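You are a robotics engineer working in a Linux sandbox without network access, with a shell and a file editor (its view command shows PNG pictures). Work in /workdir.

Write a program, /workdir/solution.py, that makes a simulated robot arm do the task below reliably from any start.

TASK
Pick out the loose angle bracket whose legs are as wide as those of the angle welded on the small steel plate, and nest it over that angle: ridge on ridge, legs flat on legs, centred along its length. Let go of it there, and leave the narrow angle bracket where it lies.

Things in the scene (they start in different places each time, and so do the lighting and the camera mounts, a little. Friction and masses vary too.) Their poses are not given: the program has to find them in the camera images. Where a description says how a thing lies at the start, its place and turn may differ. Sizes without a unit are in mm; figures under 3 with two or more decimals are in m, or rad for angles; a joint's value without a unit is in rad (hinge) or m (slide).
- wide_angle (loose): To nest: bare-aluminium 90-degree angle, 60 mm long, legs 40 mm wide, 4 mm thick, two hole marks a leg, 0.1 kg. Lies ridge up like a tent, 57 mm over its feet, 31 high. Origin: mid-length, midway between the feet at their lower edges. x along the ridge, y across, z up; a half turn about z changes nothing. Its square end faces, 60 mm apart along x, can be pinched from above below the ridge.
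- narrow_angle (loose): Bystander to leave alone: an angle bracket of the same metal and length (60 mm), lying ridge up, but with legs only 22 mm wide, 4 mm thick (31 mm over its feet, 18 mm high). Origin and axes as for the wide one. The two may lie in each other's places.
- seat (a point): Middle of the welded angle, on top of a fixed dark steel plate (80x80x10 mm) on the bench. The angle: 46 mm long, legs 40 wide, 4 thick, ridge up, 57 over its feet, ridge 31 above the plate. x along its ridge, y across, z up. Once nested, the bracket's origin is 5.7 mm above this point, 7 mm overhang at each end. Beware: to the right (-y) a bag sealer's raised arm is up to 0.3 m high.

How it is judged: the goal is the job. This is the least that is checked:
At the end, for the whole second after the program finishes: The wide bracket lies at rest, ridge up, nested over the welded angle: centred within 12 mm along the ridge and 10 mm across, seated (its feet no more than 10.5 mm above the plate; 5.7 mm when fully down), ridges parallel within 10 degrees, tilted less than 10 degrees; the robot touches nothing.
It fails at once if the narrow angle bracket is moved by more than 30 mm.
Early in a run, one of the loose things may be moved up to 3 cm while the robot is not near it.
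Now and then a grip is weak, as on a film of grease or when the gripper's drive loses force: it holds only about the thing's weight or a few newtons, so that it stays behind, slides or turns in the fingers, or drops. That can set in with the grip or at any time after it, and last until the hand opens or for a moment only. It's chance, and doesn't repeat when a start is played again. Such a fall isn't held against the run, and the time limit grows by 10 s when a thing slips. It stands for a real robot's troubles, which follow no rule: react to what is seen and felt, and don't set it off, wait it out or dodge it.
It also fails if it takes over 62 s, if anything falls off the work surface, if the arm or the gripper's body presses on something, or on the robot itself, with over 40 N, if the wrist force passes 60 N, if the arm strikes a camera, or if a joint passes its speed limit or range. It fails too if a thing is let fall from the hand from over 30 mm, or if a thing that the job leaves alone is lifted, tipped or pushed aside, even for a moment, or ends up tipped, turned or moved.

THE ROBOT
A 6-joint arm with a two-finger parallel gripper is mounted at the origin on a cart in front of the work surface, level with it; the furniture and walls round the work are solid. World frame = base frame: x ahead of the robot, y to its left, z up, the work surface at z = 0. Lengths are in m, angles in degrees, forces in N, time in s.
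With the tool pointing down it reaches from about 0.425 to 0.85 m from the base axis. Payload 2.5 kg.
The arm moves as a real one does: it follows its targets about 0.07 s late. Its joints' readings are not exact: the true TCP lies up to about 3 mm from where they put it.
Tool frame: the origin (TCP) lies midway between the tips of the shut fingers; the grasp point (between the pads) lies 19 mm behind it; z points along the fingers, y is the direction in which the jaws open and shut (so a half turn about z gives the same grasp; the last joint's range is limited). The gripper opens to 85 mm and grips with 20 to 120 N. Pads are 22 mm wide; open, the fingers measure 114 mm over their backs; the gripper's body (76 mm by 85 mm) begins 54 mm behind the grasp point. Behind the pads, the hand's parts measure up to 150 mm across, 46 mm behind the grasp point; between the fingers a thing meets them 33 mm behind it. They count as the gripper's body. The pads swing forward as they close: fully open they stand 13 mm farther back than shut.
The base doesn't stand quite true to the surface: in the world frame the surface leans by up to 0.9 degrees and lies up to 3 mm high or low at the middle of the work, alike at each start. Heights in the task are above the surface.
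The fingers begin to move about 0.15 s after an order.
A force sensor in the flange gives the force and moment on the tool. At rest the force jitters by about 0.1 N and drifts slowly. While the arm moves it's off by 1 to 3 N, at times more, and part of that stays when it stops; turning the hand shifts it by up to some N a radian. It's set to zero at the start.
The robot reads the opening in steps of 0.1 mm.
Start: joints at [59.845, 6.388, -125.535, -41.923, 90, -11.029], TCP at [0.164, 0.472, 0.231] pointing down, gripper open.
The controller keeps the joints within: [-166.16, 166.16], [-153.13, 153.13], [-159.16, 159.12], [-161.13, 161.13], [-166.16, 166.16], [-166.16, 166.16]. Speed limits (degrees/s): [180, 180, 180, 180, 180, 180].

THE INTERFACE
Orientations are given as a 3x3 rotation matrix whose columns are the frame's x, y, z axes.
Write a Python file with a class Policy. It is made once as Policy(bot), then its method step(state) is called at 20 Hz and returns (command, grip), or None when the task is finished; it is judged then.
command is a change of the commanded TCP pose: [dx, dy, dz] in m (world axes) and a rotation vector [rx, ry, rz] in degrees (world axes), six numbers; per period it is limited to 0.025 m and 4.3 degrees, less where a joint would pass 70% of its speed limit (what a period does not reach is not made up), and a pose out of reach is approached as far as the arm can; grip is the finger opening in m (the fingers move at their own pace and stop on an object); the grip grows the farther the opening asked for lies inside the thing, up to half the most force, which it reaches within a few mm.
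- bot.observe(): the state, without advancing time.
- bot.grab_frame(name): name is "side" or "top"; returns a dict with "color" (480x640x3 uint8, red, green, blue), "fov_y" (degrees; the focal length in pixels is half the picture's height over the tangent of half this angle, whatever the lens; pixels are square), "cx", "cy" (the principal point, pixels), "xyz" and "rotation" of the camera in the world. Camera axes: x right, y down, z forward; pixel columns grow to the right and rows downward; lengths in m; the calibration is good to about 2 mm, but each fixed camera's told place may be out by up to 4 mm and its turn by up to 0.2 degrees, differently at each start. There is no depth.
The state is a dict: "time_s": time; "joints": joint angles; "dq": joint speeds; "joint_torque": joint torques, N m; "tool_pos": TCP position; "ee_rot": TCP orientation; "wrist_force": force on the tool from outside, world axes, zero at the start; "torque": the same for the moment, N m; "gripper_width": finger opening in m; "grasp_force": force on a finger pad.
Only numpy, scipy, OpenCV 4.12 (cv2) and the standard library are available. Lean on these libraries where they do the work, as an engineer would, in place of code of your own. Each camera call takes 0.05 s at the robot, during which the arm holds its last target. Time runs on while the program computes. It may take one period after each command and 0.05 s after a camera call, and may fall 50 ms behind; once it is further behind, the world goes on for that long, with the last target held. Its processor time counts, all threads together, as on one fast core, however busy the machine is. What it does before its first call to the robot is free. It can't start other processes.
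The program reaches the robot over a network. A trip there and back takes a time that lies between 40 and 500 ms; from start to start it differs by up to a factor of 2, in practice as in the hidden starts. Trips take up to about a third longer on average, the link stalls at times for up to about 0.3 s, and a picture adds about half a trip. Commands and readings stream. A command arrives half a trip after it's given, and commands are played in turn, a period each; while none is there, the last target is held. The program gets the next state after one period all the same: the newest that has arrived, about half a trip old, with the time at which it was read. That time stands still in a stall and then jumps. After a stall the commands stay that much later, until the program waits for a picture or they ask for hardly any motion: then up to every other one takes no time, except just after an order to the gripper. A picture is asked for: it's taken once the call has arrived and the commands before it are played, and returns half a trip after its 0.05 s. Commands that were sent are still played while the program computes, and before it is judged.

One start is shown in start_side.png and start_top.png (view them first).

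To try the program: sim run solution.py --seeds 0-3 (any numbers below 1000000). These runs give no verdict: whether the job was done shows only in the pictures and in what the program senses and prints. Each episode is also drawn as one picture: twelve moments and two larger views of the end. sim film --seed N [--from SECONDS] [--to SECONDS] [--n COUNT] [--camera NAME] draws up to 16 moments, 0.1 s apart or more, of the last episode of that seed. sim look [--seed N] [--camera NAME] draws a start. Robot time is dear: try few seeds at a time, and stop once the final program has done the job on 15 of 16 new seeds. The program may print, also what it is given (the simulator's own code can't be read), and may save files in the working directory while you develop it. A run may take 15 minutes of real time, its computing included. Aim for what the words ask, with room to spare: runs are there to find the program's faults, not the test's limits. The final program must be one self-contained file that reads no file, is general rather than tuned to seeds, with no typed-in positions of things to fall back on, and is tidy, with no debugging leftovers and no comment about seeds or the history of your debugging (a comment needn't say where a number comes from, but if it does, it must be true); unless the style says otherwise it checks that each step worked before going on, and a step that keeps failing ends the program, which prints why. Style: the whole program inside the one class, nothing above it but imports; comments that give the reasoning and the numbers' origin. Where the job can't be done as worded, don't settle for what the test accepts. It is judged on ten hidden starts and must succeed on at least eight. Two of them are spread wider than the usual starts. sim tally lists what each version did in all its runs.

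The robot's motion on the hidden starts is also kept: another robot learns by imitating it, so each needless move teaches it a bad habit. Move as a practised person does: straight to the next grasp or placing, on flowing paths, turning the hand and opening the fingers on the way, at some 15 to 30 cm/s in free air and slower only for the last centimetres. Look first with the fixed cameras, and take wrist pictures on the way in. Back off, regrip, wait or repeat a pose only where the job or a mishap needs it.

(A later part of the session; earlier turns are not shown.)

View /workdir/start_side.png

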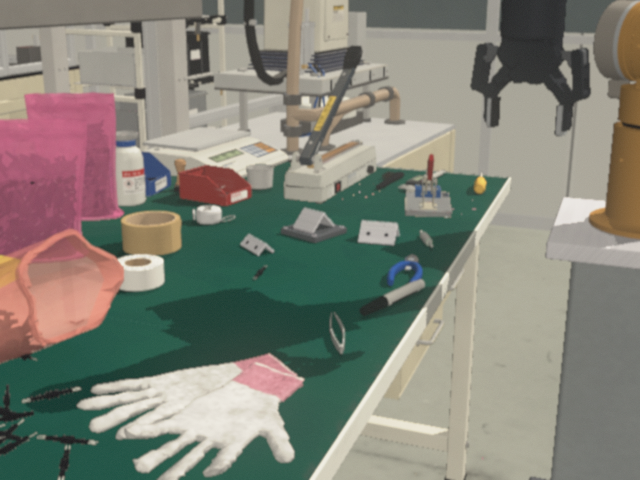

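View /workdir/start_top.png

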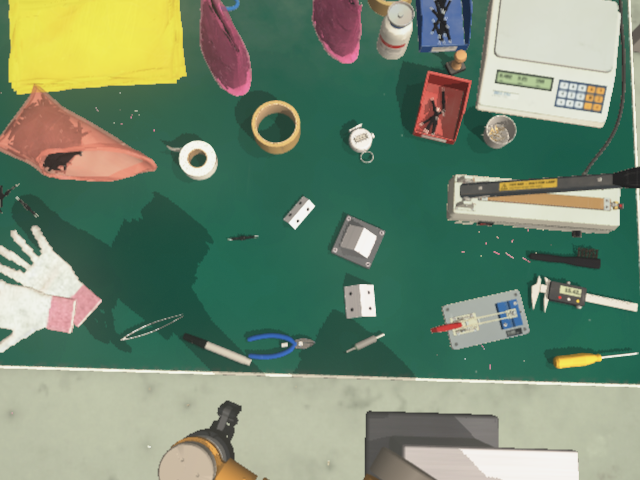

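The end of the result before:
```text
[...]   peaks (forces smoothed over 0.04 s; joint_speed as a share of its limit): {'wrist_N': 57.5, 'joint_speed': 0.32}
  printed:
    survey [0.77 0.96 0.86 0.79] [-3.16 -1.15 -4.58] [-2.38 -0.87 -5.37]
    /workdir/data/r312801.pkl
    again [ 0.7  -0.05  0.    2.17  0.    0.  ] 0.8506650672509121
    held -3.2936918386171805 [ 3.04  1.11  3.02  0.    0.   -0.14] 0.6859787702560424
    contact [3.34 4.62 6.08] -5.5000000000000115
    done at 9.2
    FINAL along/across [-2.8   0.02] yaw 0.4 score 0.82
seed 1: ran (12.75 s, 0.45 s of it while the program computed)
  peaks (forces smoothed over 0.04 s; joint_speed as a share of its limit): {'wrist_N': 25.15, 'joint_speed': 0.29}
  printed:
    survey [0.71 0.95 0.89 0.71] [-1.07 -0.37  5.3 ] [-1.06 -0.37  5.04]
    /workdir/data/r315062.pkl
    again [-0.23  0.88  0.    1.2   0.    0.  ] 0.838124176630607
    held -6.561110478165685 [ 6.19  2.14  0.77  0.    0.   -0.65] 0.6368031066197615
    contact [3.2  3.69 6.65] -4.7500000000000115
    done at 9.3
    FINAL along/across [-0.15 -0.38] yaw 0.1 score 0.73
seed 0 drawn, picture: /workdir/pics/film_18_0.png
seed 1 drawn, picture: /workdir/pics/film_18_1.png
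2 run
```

```bash
cd /workdir; cat > dev/show.py <<'E'
import pickle,sys,numpy as np,cv2
np.set_printoptions(precision=1,suppress=True,linewidth=220)
log,fr=pickle.load(open(sys.argv[1],'rb'))
a,b=float(sys.argv[2]),float(sys.argv[3]);k=int(sys.argv[4]) if len(sys.argv)>4 else 1
for st,h,g,m in log[::k]:
    if a<=st['time_s']<=b: print('%.2f'%st['time_s'],h[:3]*1e3,(m-h)*[1e3,1e3,1e3,57,57,57],'F',st['wrist_force'],'T',st['torque']*100,'g %.0f w %.1f f %.0f'%(g*1e3,st['gripper_width']*1e3,st['grasp_force']))
E
python3 dev/show.py data/r312801.pkl 0 3.5 4; python3 dev/show.py data/r312801.pkl 3.5 9.3; python3 dev/show.py data/r315062.pkl 7.3 8.8
cat > dev/fr.py <<'E'
import pickle,sys,numpy as np,cv2
rows=[]
for f in sys.argv[1:]:
    log,fr=pickle.load(open(f,'rb'))
    rows.append(np.hstack([cv2.resize(x[2]['color'][130:330,200:440,::-1],None,fx=2,fy=2,interpolation=cv2.INTER_CUBIC) for x in fr if x[0]=='side'][-4:]))
cv2.imwrite('dev/z.png',np.vstack(rows))
E
python3 dev/fr.py data/r312801.pkl data/r315062.pkl
```

View /workdir/dev/z.png

View /workdir/pics/film_18_0.png

```text
0.00 [162.3 468.6 243.4] [-0.6  0.1  0.3  0.   0.  -0. ] F [0. 0. 0.] T [-0. -0.  0.] g 85 w 85.4 f 0
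1.16 [175.7 466.  237.6] [-14.1   2.7   6.1   0.8   0.   -0. ] F [-0.1 -0.5 -0.1] T [-0.7  0.1  0.1] g 85 w 85.4 f 0
1.36 [204.3 460.5 225.3] [-35.8   9.2  20.    2.1  -0.1   0.5] F [-1.   1.6 -0. ] T [1.8 6.2 0.3] g 85 w 85.0 f 0
1.54 [244.3 452.9 208. ] [-54.3  14.6  30.8   3.1  -0.1   0.8] F [-0.8  1.2  0.4] T [-0.1  4.1 -0.6] g 85 w 85.0 f 0
1.76 [292.3 443.7 187.2] [-66.4  16.2  35.    3.7  -0.1   0.6] F [-1.1  0.9 -0.7] T [ 1.5  7.2 -0.3] g 85 w 85.0 f 0
1.94 [344.7 433.6 164.6] [-78.1  18.2  39.9   4.4  -0.1   0.6] F [ 2.4 -0.1 -0.1] T [-0.4 -0.6 -0.4] g 85 w 85.0 f 0
2.17 [398.  423.4 141.6] [-74.5  17.4  37.9   4.1  -0.1   0.5] F [ 0.2 -0.2 -0.5] T [-1.4 -3.5 -0.9] g 85 w 85.0 f 0
2.35 [448.7 413.7 119.7] [-76.3  17.5  38.2   4.2  -0.1   0.5] F [ 1.9 -0.3 -0.3] T [-3.7 -5.  -0.4] g 85 w 85.0 f 0
2.56 [493.1 405.1 100.5] [-66.4  15.3  33.2   3.7  -0.1   0.5] F [ 2.  -0.6  1.2] T [-3.2 -7.5 -1.3] g 85 w 85.0 f 0
2.74 [527.8 398.5  85.5] [-56.8  13.5  29.    3.1  -0.1   0.5] F [ 3.3  0.8 -1.9] T [-4.3 -8.1 -1.4] g 85 w 85.0 f 0
2.97 [549.2 394.4  76.2] [-33.3   8.8  18.3   1.8  -0.1   0.6] F [ 3.7 -0.5  1.3] T [ -5.3 -10.5  -2.1] g 85 w 85.0 f 0
3.17 [554.5 393.4  72.8] [-11.    4.2   9.2   0.5  -0.1   0.6] F [ 2.8 -1.3 -0.7] T [ -5.9 -12.4  -2.3] g 85 w 85.0 f 0
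3.52 [554.5 393.4  69.6] [ 1.6  3.1  9.1 -0.2 -0.1  0.8] F [ 2.9 -0.9 -0.2] T [-5.4 -7.5 -1.2] g 85 w 85.0 f 0
3.54 [554.6 393.4  64.8] [ 1.5  2.9 13.7 -0.4 -0.1  0.8] F [ 3.1 -1.4 -0.5] T [-6.1 -7.8 -1.9] g 85 w 85.0 f 0
3.61 [554.7 393.4  58.9] [ 1.5  3.1 20.  -0.7 -0.1  0.8] F [ 2.8 -0.9 -0.6] T [-5.2 -9.  -2.7] g 85 w 85.0 f 0
3.67 [554.8 393.4  52.4] [ 1.6  3.3 27.2 -0.9 -0.2  0.9] F [ 3.1 -1.2  0.3] T [-4.5 -8.5 -1.9] g 85 w 85.0 f 0
3.72 [554.9 393.3  45.6] [ 1.7  3.2 33.8 -1.2 -0.2  0.9] F [ 2.6 -1.5  0. ] T [-9.  -6.9 -1.6] g 85 w 85.0 f 0
3.77 [555.  393.3  39. ] [ 2.4  3.8 39.3 -1.4 -0.2  1. ] F [ 3.3 -1.4  1.8] T [-5.2 -9.5 -1.5] g 85 w 85.0 f 0
3.81 [555.1 393.3  33.1] [ 2.9  4.2 42.4 -1.4 -0.3  1.2] F [ 3.7 -1.4  1.3] T [ -5.3 -11.1  -1.6] g 85 w 85.0 f 0
3.86 [555.1 393.3  28.3] [ 2.6  4.  41.  -1.4 -0.2  1.1] F [ 3.9 -1.   1. ] T [ -4.2 -11.4  -2.4] g 85 w 85.0 f 0
3.89 [555.2 393.3  25.1] [ 1.9  3.5 39.3 -1.4 -0.2  0.9] F [ 3.6 -1.4 -0.6] T [-8.1 -8.2 -2.8] g 85 w 85.0 f 0
3.96 [555.2 393.3  24. ] [ 1.2  3.4 31.3 -1.1 -0.1  0.8] F [ 2.4 -0.6 -0.1] T [-6.4 -4.8 -2.1] g 85 w 85.0 f 0
4.02 [555.2 393.3  24. ] [ 1.6  3.6 23.9 -0.8 -0.2  0.9] F [2.6 0.3 1.3] T [ -2.7 -10.2  -2.1] g 50 w 85.0 f 0
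4.07 [555.2 393.3  24. ] [ 1.5  3.4 17.2 -0.5 -0.1  0.8] F [ 3.3 -1.6  1.8] T [-4.2 -9.9 -2.1] g 50 w 85.0 f 0
4.12 [555.2 393.3  24. ] [ 0.9  3.2 11.1 -0.3 -0.1  0.7] F [ 3.7 -2.  -0.2] T [ -4.8 -10.4  -1.5] g 50 w 85.0 f 0
4.17 [555.2 393.3  24. ] [ 0.5  3.1  6.9 -0.1 -0.1  0.6] F [ 2.4 -2.1 -0.7] T [-4.6 -6.1 -1.9] g 50 w 85.0 f 0
4.22 [555.2 393.3  24. ] [ 0.9  3.1  5.1 -0.  -0.1  0.7] F [ 3.4 -1.3  0.1] T [-4.8 -9.1 -2. ] g 50 w 85.0 f 0
4.27 [555.2 393.3  24. ] [ 1.3  3.3  5.  -0.  -0.1  0.8] F [ 3.3 -1.5 -0.1] T [-6.1 -9.4 -1.7] g 50 w 85.0 f 0
4.32 [555.2 393.3  24. ] [ 1.9  3.9  6.   0.  -0.2  0.9] F [ 3.2 -0.7  0.5] T [-4.4 -9.4 -1. ] g 50 w 85.0 f 0
4.37 [555.2 393.3  24. ] [ 2.2  4.   6.3  0.  -0.2  0.9] F [ 2.8 -0.7  0.1] T [-4.1 -9.5 -1.2] g 50 w 81.5 f 0
4.41 [555.2 393.3  24. ] [ 1.9  3.7  5.9 -0.  -0.2  0.9] F [ 2.6 -0.8 -0.1] T [-7.1 -6.9 -1.7] g 50 w 76.1 f 0
4.46 [555.2 393.3  24. ] [ 1.9  3.8  5.9  0.  -0.2  0.9] F [ 3.  -0.9 -0.3] T [-5.6 -8.3 -1.5] g 50 w 69.4 f 0
4.52 [555.2 393.3  24. ] [ 2.1  4.1  6.5  0.  -0.2  1. ] F [ 2.8 -0.9  0.1] T [-4.6 -8.1 -2.2] g 50 w 61.0 f 0
4.57 [555.2 393.3  25.3] [ 2.7  4.3  6.1  0.  -0.2  1.1] F [ 3.7 -0.6 -0.8] T [ -1.9 -11.   -1.9] g 50 w 58.1 f 64
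4.61 [555.2 393.3  28.8] [ 2.5  4.1  2.2 -0.  -0.2  1. ] F [ 2.4 -1.   4.1] T [-5.3 -6.1 -1.7] g 50 w 58.1 f 65
4.65 [555.2 393.3  34.2] [ 2.5  4.1 -3.1  0.  -0.2  1. ] F [ 3.4 -1.  -0.1] T [ -8.7 -10.9  -1.2] g 50 w 58.1 f 64
4.72 [555.2 393.3  41. ] [ 2.5  4.2 -9.9  0.  -0.2  1. ] F [ 2.8 -0.8  1.3] T [-4.2 -7.6 -1.3] g 50 w 58.1 f 64
4.76 [555.2 393.3  48.7] [  2.5   4.2 -17.6   0.   -0.2   1. ] F [ 2.6 -0.8  1.5] T [-0.3 -3.2 -1.9] g 50 w 58.1 f 64
4.81 [555.2 393.3  56.8] [  2.4   4.2 -25.6   0.   -0.2   1. ] F [ 3.  -1.1 -0.4] T [ -2.6 -12.7  -1.8] g 50 w 58.1 f 64
4.87 [554.4 392.3  65. ] [  2.4   4.7 -33.3  -0.   -0.1   0.9] F [ 3.1 -1.5 -1.9] T [-5.4 -8.5 -1.6] g 50 w 58.1 f 64
4.92 [552.2 389.2  72.6] [  3.7   7.2 -38.3  -0.1  -0.1   0.7] F [ 3.3 -1.1 -2.4] T [-6.7 -6.8 -2.2] g 50 w 58.1 f 64
4.97 [548.6 384.4  79.4] [  7.3  12.2 -39.1  -0.2  -0.1   0.7] F [ 3.1 -1.1 -1.7] T [-6.1 -5.6 -1.8] g 50 w 58.1 f 64
5.02 [543.9 378.1  84.8] [ 12.8  18.9 -36.2  -0.4  -0.1   0.8] F [ 3.7 -1.9 -1.7] T [-4.1 -8.3 -1.9] g 50 w 58.1 f 64
5.06 [538.2 370.3  88.4] [ 19.1  26.9 -32.3  -0.6  -0.2   1. ] F [ 3.2 -2.1 -1.9] T [ -5.3 -11.   -2.1] g 50 w 58.1 f 64
5.12 [531.6 361.4  89.7] [ 25.8  35.9 -23.3  -0.8  -0.2   1.1] F [ 2.2 -0.7 -1.5] T [ -2.6 -13.4  -1.9] g 50 w 58.1 f 64
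5.17 [524.3 351.4  89.7] [ 31.9  45.1 -14.7  -0.9  -0.2   1.1] F [ 2.6 -2.3 -2.1] T [  3.2 -12.8  -1.9] g 50 w 58.1 f 64
5.22 [516.4 340.7  89.7] [37.4 53.1 -6.6 -1.1 -0.3  1.2] F [ 4.8 -1.1 -0.1] T [  5.4 -13.2  -2.5] g 50 w 58.1 f 64
5.27 [508.  329.4  89.7] [42.  59.3  0.1 -1.2 -0.3  1.2] F [ 4.7 -1.7 -0.1] T [  3.4 -14.2  -1.8] g 50 w 58.1 f 64
5.32 [499.4 317.7  89.7] [45.6 64.1  5.1 -1.4 -0.3  1.1] F [ 4.  -0.5 -1.8] T [  1.  -12.3  -1.7] g 50 w 58.1 f 64
5.37 [490.6 305.8  89.7] [48.6 68.1  8.5 -1.5 -0.3  1.2] F [ 3.  -0.3  0.5] T [  1.5 -10.4  -2. ] g 50 w 58.1 f 64
5.41 [481.9 293.9  89.7] [52.  72.4  9.9 -1.6 -0.3  1.2] F [ 2.4  1.2 -1.3] T [  1.2 -12.8  -2.1] g 50 w 58.1 f 64
5.47 [473.2 282.2  89.7] [51.8 72.1  9.5 -1.6 -0.3  1.1] F [ 2.3 -0.6 -0.4] T [  0.1 -10.8  -1.7] g 50 w 58.1 f 64
5.52 [464.9 270.9  89.7] [51.7 72.1  8.6 -1.6 -0.3  1. ] F [ 1.5 -2.1  0.8] T [-3.3 -9.4 -1.5] g 50 w 58.1 f 64
5.57 [457.  260.2  89.7] [51.1 71.4  8.3 -1.6 -0.3  1. ] F [ 1.9 -1.8  0.2] T [-3.2 -8.3 -1.5] g 50 w 58.1 f 64
5.58 [449.7 250.2  89.7] [55.6 77.4  8.3 -1.7 -0.3  1. ] F [ 1.9 -0.6  0.2] T [-2.7 -7.2 -1.2] g 50 w 58.1 f 64
5.63 [443.1 241.3  89.7] [53.7 74.5  8.6 -1.7 -0.3  1. ] F [ 1.2  0.3 -0.7] T [-2.7 -7.9 -1.8] g 50 w 58.1 f 64
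5.72 [437.3 233.5  89.7] [45.1 62.5  8.8 -1.4 -0.3  1. ] F [ 3.3 -2.7  0.5] T [-4.7 -8.2 -1.8] g 50 w 58.1 f 64
5.76 [432.6 227.1  89.7] [42.8 59.1  8.9 -1.3 -0.3  1.1] F [ 2.7 -2.3 -0.3] T [-4.4 -6.2 -2.1] g 50 w 58.1 f 64
5.81 [429.1 222.3  89.7] [38.1 52.6  9.  -1.1 -0.3  1.1] F [ 3.3 -1.3 -0.1] T [-5.3 -4.4 -1.4] g 50 w 58.1 f 64
5.86 [426.9 219.3  89.7] [32.6 45.   9.  -1.  -0.3  1.1] F [ 2.4 -1.9 -0.8] T [-7.1 -5.2 -1.4] g 50 w 58.1 f 64
5.91 [426.1 218.3  89.7] [26.2 36.1  9.1 -0.7 -0.4  1.1] F [ 2.8 -1.9 -0.3] T [-7.6 -3.1 -1.7] g 50 w 58.1 f 64
5.97 [426.  218.3  88.7] [18.9 25.8 10.1 -0.5 -0.4  1.1] F [ 3.7 -1.3  1.1] T [-7.5 -2.7 -2. ] g 50 w 58.1 f 64
6.29 [425.7 218.5  86. ] [ 4.   4.4 12.9  0.  -0.4  1.2] F [ 2.4 -0.9 -0.4] T [-1.5 -9.1 -1.9] g 50 w 58.1 f 64
6.36 [425.3 218.7  82. ] [ 4.3  4.1 16.6  0.  -0.4  1.1] F [ 2.5 -0.7 -1. ] T [-4.  -6.9 -1.6] g 50 w 58.1 f 64
6.41 [424.8 219.   77. ] [ 4.6  3.7 21.1  0.  -0.3  1.1] F [ 2.5 -0.4 -0.9] T [-3.5 -6.7 -1.4] g 50 w 58.1 f 64
6.43 [424.2 219.4  71.5] [ 5.2  3.4 26.5  0.  -0.3  1.1] F [ 2.3 -0.6 -0.8] T [-2.7 -7.2 -2. ] g 50 w 58.1 f 64
6.51 [423.6 219.7  65.8] [ 5.7  3.1 31.4  0.1 -0.3  1.1] F [ 1.4 -0.9 -0.2] T [-2.8 -5.3 -0.8] g 50 w 58.1 f 64
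6.56 [423.  220.1  60.3] [ 6.4  2.7 35.   0.1 -0.4  1.2] F [ 1.3 -1.7  0. ] T [-2.9 -7.4 -1.6] g 50 w 58.1 f 64
6.59 [422.5 220.4  55.3] [ 6.7  2.4 37.5  0.1 -0.4  1.2] F [ 2.2 -0.8 -0.5] T [-2.7 -7.8 -1.4] g 50 w 58.1 f 64
6.65 [422.  220.6  51.3] [ 6.3  1.9 35.7  0.  -0.3  1.1] F [ 3.6 -0.8 -0.7] T [ -1.6 -10.9  -0.7] g 50 w 58.1 f 64
6.70 [421.8 220.8  48.6] [ 5.5  1.6 33.5  0.  -0.2  0.9] F [ 3.  -1.4 -0.2] T [-8.6  0.1 -2. ] g 50 w 58.1 f 64
6.76 [421.6 220.9  47.7] [ 5.4  2.1 28.8  0.  -0.3  1. ] F [ 2.8 -0.6  0.8] T [  1.2 -12.2  -1.5] g 50 w 58.1 f 64
6.81 [421.6 220.9  46.9] [ 3.9  2.1 23.2  0.  -0.2  0.9] F [ 2.4 -1.9 -1.2] T [-4.6 -3.7 -0.8] g 50 w 58.1 f 64
6.84 [421.6 220.9  46.2] [ 3.1  2.2 19.9  0.  -0.1  0.8] F [ 2.7 -1.  -0.7] T [-2.1 -4.7 -1.4] g 50 w 58.1 f 64
6.91 [421.6 220.9  45.4] [ 2.2  2.5 13.8  0.  -0.1  0.8] F [ 1.5 -0.1 -0.3] T [-2.9 -6.4 -1.4] g 50 w 58.1 f 64
6.96 [421.6 220.9  44.7] [ 1.6  2.6 10.7 -0.  -0.   0.7] F [ 1.7 -1.  -1.1] T [-4.1 -5.2 -0.8] g 50 w 58.1 f 64
7.01 [421.6 220.9  43.9] [ 1.2  2.7  9.2 -0.  -0.   0.7] F [ 1.9 -1.  -1.5] T [-4.5 -4.3 -1.1] g 50 w 58.1 f 64
7.04 [421.6 220.9  43.2] [ 1.3  2.9  9.5 -0.  -0.   0.8] F [ 2.  -0.8 -1.2] T [-4.9 -4.2 -1.1] g 50 w 58.1 f 64
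7.11 [421.6 220.9  42.4] [ 2.1  3.4 10.5 -0.  -0.2  0.9] F [ 1.9 -0.2 -0.5] T [-2.7 -6.2 -1.8] g 50 w 58.1 f 64
7.15 [421.6 220.9  41.7] [ 2.4  3.5 11.2 -0.  -0.2  1. ] F [ 2.2 -0.4 -0.3] T [-2.6 -6.7 -0.6] g 50 w 58.1 f 64
7.21 [421.6 220.9  40.9] [ 2.5  3.7 11.3  0.  -0.2  1. ] F [ 2.  -0.4 -0.5] T [-2.3 -6.7 -1.5] g 50 w 58.1 f 64
7.25 [421.6 220.9  40.2] [ 2.5  3.7 11.4  0.  -0.2  1. ] F [ 2.1 -0.4 -1.3] T [-3.3 -6.6 -0.8] g 50 w 58.1 f 64
7.31 [421.6 220.9  39.4] [ 2.4  3.7 11.2  0.  -0.2  1. ] F [ 2.6 -0.6 -0.9] T [-4.3 -6.4 -1.6] g 50 w 58.1 f 64
7.35 [421.6 220.9  38.7] [ 2.3  3.7 11.3  0.  -0.2  1. ] F [ 2.8 -0.5 -0.3] T [-3.9 -7.  -2. ] g 50 w 58.1 f 64
7.41 [421.6 220.9  37.9] [ 2.3  3.7 11.1  0.  -0.2  1. ] F [ 2.  -0.5 -0.5] T [-3.7 -7.3 -1. ] g 50 w 58.1 f 64
7.46 [421.6 220.9  37.2] [ 2.2  3.8 11.   0.  -0.2  0.9] F [ 2.2 -0.4 -0.6] T [-4.3 -6.8 -1.5] g 50 w 58.1 f 64
7.50 [421.6 220.9  36.4] [ 2.2  3.8 11.1  0.  -0.2  0.9] F [ 2.5 -0.8 -0.6] T [-4.1 -7.5 -1.6] g 50 w 58.1 f 64
7.54 [421.6 220.9  35.7] [ 2.4  4.  11.4  0.  -0.2  1. ] F [3.2 0.7 0.3] T [  7.8 -17.    0.3] g 50 w 58.1 f 64
7.61 [421.6 220.9  34.9] [ 2.8  4.3 11.5  0.  -0.2  1.1] F [3.4 1.1 1.6] T [ 22.9 -30.9   3. ] g 50 w 58.1 f 64
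7.66 [421.6 220.9  34.2] [ 3.1  4.5 11.9  0.  -0.3  1.1] F [3.7 1.9 3.2] T [ 36.6 -43.    5.1] g 50 w 58.1 f 65
7.70 [421.6 220.9  34.2] [ 3.3  4.6 11.6  0.1 -0.3  1.2] F [-0.1  0.5 11.1] T [11.2 41.9 19.7] g 50 w 58.1 f 65
7.76 [421.6 220.9  34.2] [ 3.5  4.6 11.4  0.1 -0.4  1.3] F [-6.3 -2.6 22.6] T [-47.  168.6  36.6] g 50 w 58.1 f 66
7.81 [421.6 220.9  34.2] [ 3.6  4.6 11.3  0.1 -0.5  1.3] F [-10.8  -5.5  30.7] T [-92.4 266.5  50.9] g 50 w 58.1 f 67
7.83 [421.6 220.9  34.2] [ 3.7  4.5 11.3  0.1 -0.5  1.3] F [-13.6  -6.9  35.7] T [-116.9  315.8   57.5] g 50 w 58.1 f 67
7.88 [421.6 220.9  34.2] [ 3.8  4.4 11.2  0.2 -0.6  1.4] F [-17.3  -8.8  42.5] T [-155.4  396.6   69.1] g 50 w 58.1 f 68
7.95 [421.6 220.9  34.2] [ 4.   4.3 11.1  0.2 -0.7  1.4] F [-22.1 -11.5  51.4] T [-198.1  491.3   83. ] g 50 w 58.1 f 69
8.01 [421.6 220.9  34.2] [ 4.1  4.3 11.1  0.2 -0.7  1.4] F [-22.4 -11.9  51. ] T [-201.   493.6   83.2] g 50 w 58.1 f 69
8.06 [421.6 220.9  34.2] [ 4.1  4.3 11.1  0.2 -0.7  1.4] F [-22.2 -11.9  50.8] T [-200.9  494.6   83.2] g 50 w 58.1 f 69
8.11 [421.6 220.9  34.2] [ 4.1  4.3 11.1  0.2 -0.7  1.4] F [-22.1 -11.9  50.8] T [-201.9  493.6   82.2] g 50 w 58.1 f 69
8.15 [421.6 220.9  34.2] [ 4.   4.3 11.1  0.2 -0.7  1.4] F [-22.3 -11.6  51. ] T [-201.2  493.9   82.8] g 50 w 58.1 f 69
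8.19 [421.6 220.9  34.2] [ 4.   4.3 11.1  0.2 -0.7  1.4] F [-22.2 -11.8  51.2] T [-201.4  494.4   83. ] g 85 w 58.1 f 69
8.22 [421.6 220.9  34.2] [ 4.1  4.3 11.1  0.2 -0.7  1.4] F [-22.2 -12.1  51.1] T [-201.4  493.7   82.3] g 85 w 58.1 f 69
8.31 [421.6 220.9  34.2] [ 4.1  4.3 11.1  0.2 -0.7  1.4] F [-22.4 -11.9  51.1] T [-201.7  494.4   82.3] g 85 w 58.1 f 69
8.35 [421.6 220.9  34.2] [ 4.   4.3 11.1  0.2 -0.7  1.4] F [-22.4 -12.   51.3] T [-201.2  494.2   83.3] g 85 w 58.1 f 69
8.39 [421.6 220.9  34.2] [ 4.1  4.3 11.1  0.2 -0.7  1.4] F [-22.4 -12.1  51. ] T [-201.7  494.3   82.2] g 85 w 58.1 f 69
8.45 [421.6 220.9  34.2] [ 4.1  4.3 11.1  0.2 -0.7  1.4] F [-22.1 -11.6  51.2] T [-201.   493.9   82.5] g 85 w 58.1 f 69
8.50 [421.6 220.9  34.2] [ 4.   4.3 11.1  0.2 -0.7  1.4] F [-22.  -11.7  50.9] T [-201.4  493.6   82.7] g 85 w 58.1 f 69
8.56 [421.6 220.9  34.2] [ 4.   4.4 10.4  0.  -0.6  1.4] F [ 3.2 -3.1  5.9] T [-20.6 -14.9  -4.7] g 85 w 60.5 f 0
8.61 [421.6 220.9  34.2] [ 2.3  3.7  7.2 -0.  -0.3  1. ] F [ 1.1 -2.3 -3.4] T [-7.7  4.4 -1.7] g 85 w 67.4 f 0
8.63 [421.6 220.9  35.6] [ 1.9  3.7  5.6  0.  -0.2  1. ] F [ 1.  -2.6 -1. ] T [-11.9   5.5  -1.4] g 85 w 71.0 f 0
8.70 [421.6 220.9  39.4] [ 2.6  4.   2.   0.  -0.3  1. ] F [ 2.3 -1.4  0.8] T [-6.6 -5.6 -2.3] g 85 w 79.8 f 0
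8.76 [421.6 220.9  45. ] [ 2.4  4.  -3.9  0.  -0.2  1. ] F [ 3.  -0.1  0.2] T [-2.6 -7.5 -1.7] g 85 w 84.9 f 0
8.79 [421.6 220.9  51.8] [  2.4   4.2 -10.5   0.   -0.3   1. ] F [ 2.4 -0.3  0.6] T [-0.9 -5.2 -1.4] g 85 w 85.0 f 0
8.86 [421.6 220.9  59.2] [  2.3   3.8 -18.2  -0.   -0.2   1. ] F [ 2.3 -1.  -0.3] T [-6.2 -7.4 -1.6] g 85 w 85.0 f 0
8.91 [421.6 220.9  66.6] [  1.9   4.  -25.9   0.   -0.2   0.9] F [ 2.2 -0.6  0.3] T [-0.5 -6.5 -1.6] g 85 w 85.0 f 0
8.96 [421.6 220.9  73.4] [  1.3   3.5 -32.   -0.   -0.    0.7] F [ 2.1 -1.8 -1.4] T [-6.5 -5.5 -1.2] g 85 w 85.0 f 0
8.99 [421.6 220.9  79. ] [  1.    3.4 -35.5  -0.   -0.    0.7] F [ 1.9 -1.8 -0.1] T [-5.7 -5.8 -0.6] g 85 w 85.0 f 0
9.06 [421.6 220.9  82.8] [  1.2   3.6 -31.6   0.   -0.    0.7] F [ 0.9 -1.2 -0.2] T [-3.6 -5.1 -0.8] g 85 w 85.0 f 0
9.10 [421.6 220.9  84.2] [  1.5   3.6 -26.9   0.   -0.1   0.8] F [ 1.6 -1.1 -0.4] T [-5.9 -8.7 -1.9] g 85 w 85.0 f 0
9.16 [420.8 221.7  84.7] [  2.6   3.1 -18.3  -0.1  -0.1   0.8] F [ 2.9 -0.3  0.5] T [-2.1 -6.2 -1.2] g 85 w 85.0 f 0
9.21 [418.3 224.   86.2] [  5.4   0.7 -12.   -0.4  -0.2   0.9] F [ 1.2 -2.2 -0.8] T [-5.1 -7.  -1.5] g 85 w 85.0 f 0
9.26 [414.4 227.8  88.6] [ 9.6 -2.9 -7.3 -0.9 -0.2  1. ] F [ 2.5 -0.7  1.1] T [-2.9 -5.9 -1.6] g 85 w 85.0 f 0
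9.29 [409.  232.9  91.9] [15.2 -7.9 -6.5 -1.6 -0.3  1.1] F [ 2.9 -0.9  0.3] T [-3.8 -7.1 -2.2] g 85 w 85.0 f 0
7.32 [449.3 271.   40.9] [ 2.5  3.2 11.3 -0.  -0.2  0.9] F [ 2.4  4.3 -0.8] T [ 1.  -1.5 -5.6] g 50 w 57.9 f 64
7.37 [449.3 271.   40.2] [ 2.3  3.3 11.2 -0.  -0.2  0.9] F [ 2.   4.7 -0.7] T [ 1.3  0.2 -6. ] g 50 w 57.9 f 64
7.41 [449.3 271.   39.4] [ 2.4  3.3 11.3 -0.  -0.2  0.9] F [ 2.5  4.2 -0.9] T [ 1.2 -1.8 -5.2] g 50 w 57.9 f 64
7.46 [449.3 271.   38.7] [ 2.4  3.4 11.4 -0.  -0.2  0.9] F [ 2.8  4.6 -0.5] T [ 0.8 -0.7 -5.7] g 50 w 57.9 f 64
7.51 [449.3 271.   37.9] [ 2.4  3.5 11.3 -0.  -0.2  0.9] F [ 2.3  4.5 -0.7] T [ 1.6 -1.5 -6. ] g 50 w 57.9 f 64
7.57 [449.3 271.   37.2] [ 2.4  3.5 11.2 -0.  -0.2  0.9] F [ 2.1  4.8 -1.3] T [ 1.  -1.1 -6. ] g 50 w 57.9 f 64
7.61 [449.3 271.   36.4] [ 2.4  3.6 11.3 -0.  -0.2  0.9] F [ 2.5  5.  -1.4] T [ 1.4 -1.3 -6.4] g 50 w 57.9 f 64
7.66 [449.3 271.   35.7] [ 2.4  3.6 11.2 -0.  -0.2  0.9] F [ 2.1  4.5 -0.8] T [ 1.  -1.5 -6.9] g 50 w 57.9 f 64
7.72 [449.3 271.   34.9] [ 2.9  3.5 11.4 -0.  -0.3  0.9] F [2.3 3.4 3.7] T [-23.9  13.    2.6] g 50 w 57.9 f 65
7.75 [449.3 271.   34.9] [ 3.2  3.7 11.4  0.  -0.3  0.9] F [1.8 2.7 5.3] T [-27.7  16.1   4.1] g 50 w 57.9 f 65
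7.82 [449.3 271.   34.9] [ 3.9  4.  11.3  0.  -0.5  0.8] F [-0.3  2.9 11.8] T [-39.2  48.1  17.2] g 50 w 57.9 f 65
7.85 [449.3 271.   34.9] [ 4.3  4.2 11.3  0.  -0.6  0.8] F [-1.   3.1 13.5] T [-42.6  61.8  22.6] g 50 w 57.9 f 65
7.92 [449.3 271.   34.9] [ 5.   4.6 11.2  0.1 -0.7  0.8] F [-2.3  1.7 18.5] T [-55.2  85.3  32.2] g 50 w 57.9 f 66
7.97 [449.3 271.   34.9] [ 5.6  4.9 11.2  0.1 -0.9  0.8] F [-2.6  1.4 22.9] T [-66.7 107.8  39. ] g 50 w 57.9 f 66
8.02 [449.3 271.   34.9] [ 6.   5.  11.1  0.1 -0.9  0.8] F [-3.5  1.4 25.5] T [-69.2 120.2  42.8] g 50 w 57.9 f 66
8.07 [449.3 271.   34.9] [ 6.1  5.1 11.1  0.1 -1.   0.7] F [-3.3  1.4 24.5] T [-71.3 119.   42.7] g 50 w 57.9 f 66
8.12 [449.3 271.   34.9] [ 6.1  5.1 11.1  0.1 -1.   0.7] F [-3.5  1.  24.7] T [-70.3 117.1  41.7] g 50 w 57.9 f 66
8.17 [449.3 271.   34.9] [ 6.1  5.1 11.1  0.1 -1.   0.7] F [-3.3  1.2 24.3] T [-70.  115.9  42.1] g 50 w 57.9 f 66
8.22 [449.3 271.   34.9] [ 6.1  5.1 11.1  0.1 -1.   0.7] F [-3.3  1.3 24.2] T [-70.  116.5  41. ] g 50 w 57.9 f 66
8.28 [449.3 271.   34.9] [ 6.1  5.1 11.1  0.1 -1.   0.7] F [-3.5  1.1 24.2] T [-71.  116.3  41.5] g 85 w 57.9 f 66
8.32 [449.3 271.   34.9] [ 6.1  5.1 11.1  0.1 -1.   0.7] F [-3.5  1.  24.3] T [-70.5 116.1  41.8] g 85 w 57.9 f 66
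8.35 [449.3 271.   34.9] [ 6.1  5.1 11.1  0.1 -1.   0.7] F [-3.2  1.  24.4] T [-70.7 115.9  41.8] g 85 w 57.9 f 66
8.39 [449.3 271.   34.9] [ 6.1  5.1 11.1  0.1 -1.   0.7] F [-3.1  0.9 24.4] T [-70.  116.   41.9] g 85 w 57.9 f 66
8.43 [449.3 271.   34.9] [ 6.1  5.1 11.1  0.1 -1.   0.7] F [-3.4  0.8 24.3] T [-70.8 115.9  42. ] g 85 w 57.9 f 66
8.50 [449.3 271.   34.9] [ 6.1  5.1 11.1  0.1 -1.   0.7] F [-2.8  1.2 24.5] T [-70.5 115.7  42.5] g 85 w 57.9 f 66
8.53 [449.3 271.   34.9] [ 6.1  5.1 11.1  0.1 -1.   0.7] F [-3.2  1.2 24.3] T [-70.2 116.5  41.8] g 85 w 57.9 f 66
8.62 [449.3 271.   34.9] [ 6.   5.1 10.8  0.1 -0.9  0.8] F [5.3 4.9 8.7] T [ -2.5 -50.6  13.2] g 85 w 59.4 f 21
8.67 [449.3 271.   34.9] [ 3.7  4.2  8.  -0.  -0.5  0.9] F [ 0.9  4.6 -1.5] T [-4.4  7.8 -6.2] g 85 w 66.1 f 0
8.72 [449.3 271.   36.1] [ 3.2  4.3  6.2  0.  -0.4  0.9] F [ 2.4  5.3 -0.9] T [ 3.   0.2 -6. ] g 85 w 73.1 f 0
8.77 [449.3 271.   39.3] [ 3.7  4.2  3.4 -0.  -0.4  0.9] F [3.5 4.6 0.8] T [-1.  -3.9 -6.8] g 85 w 79.7 f 0
```

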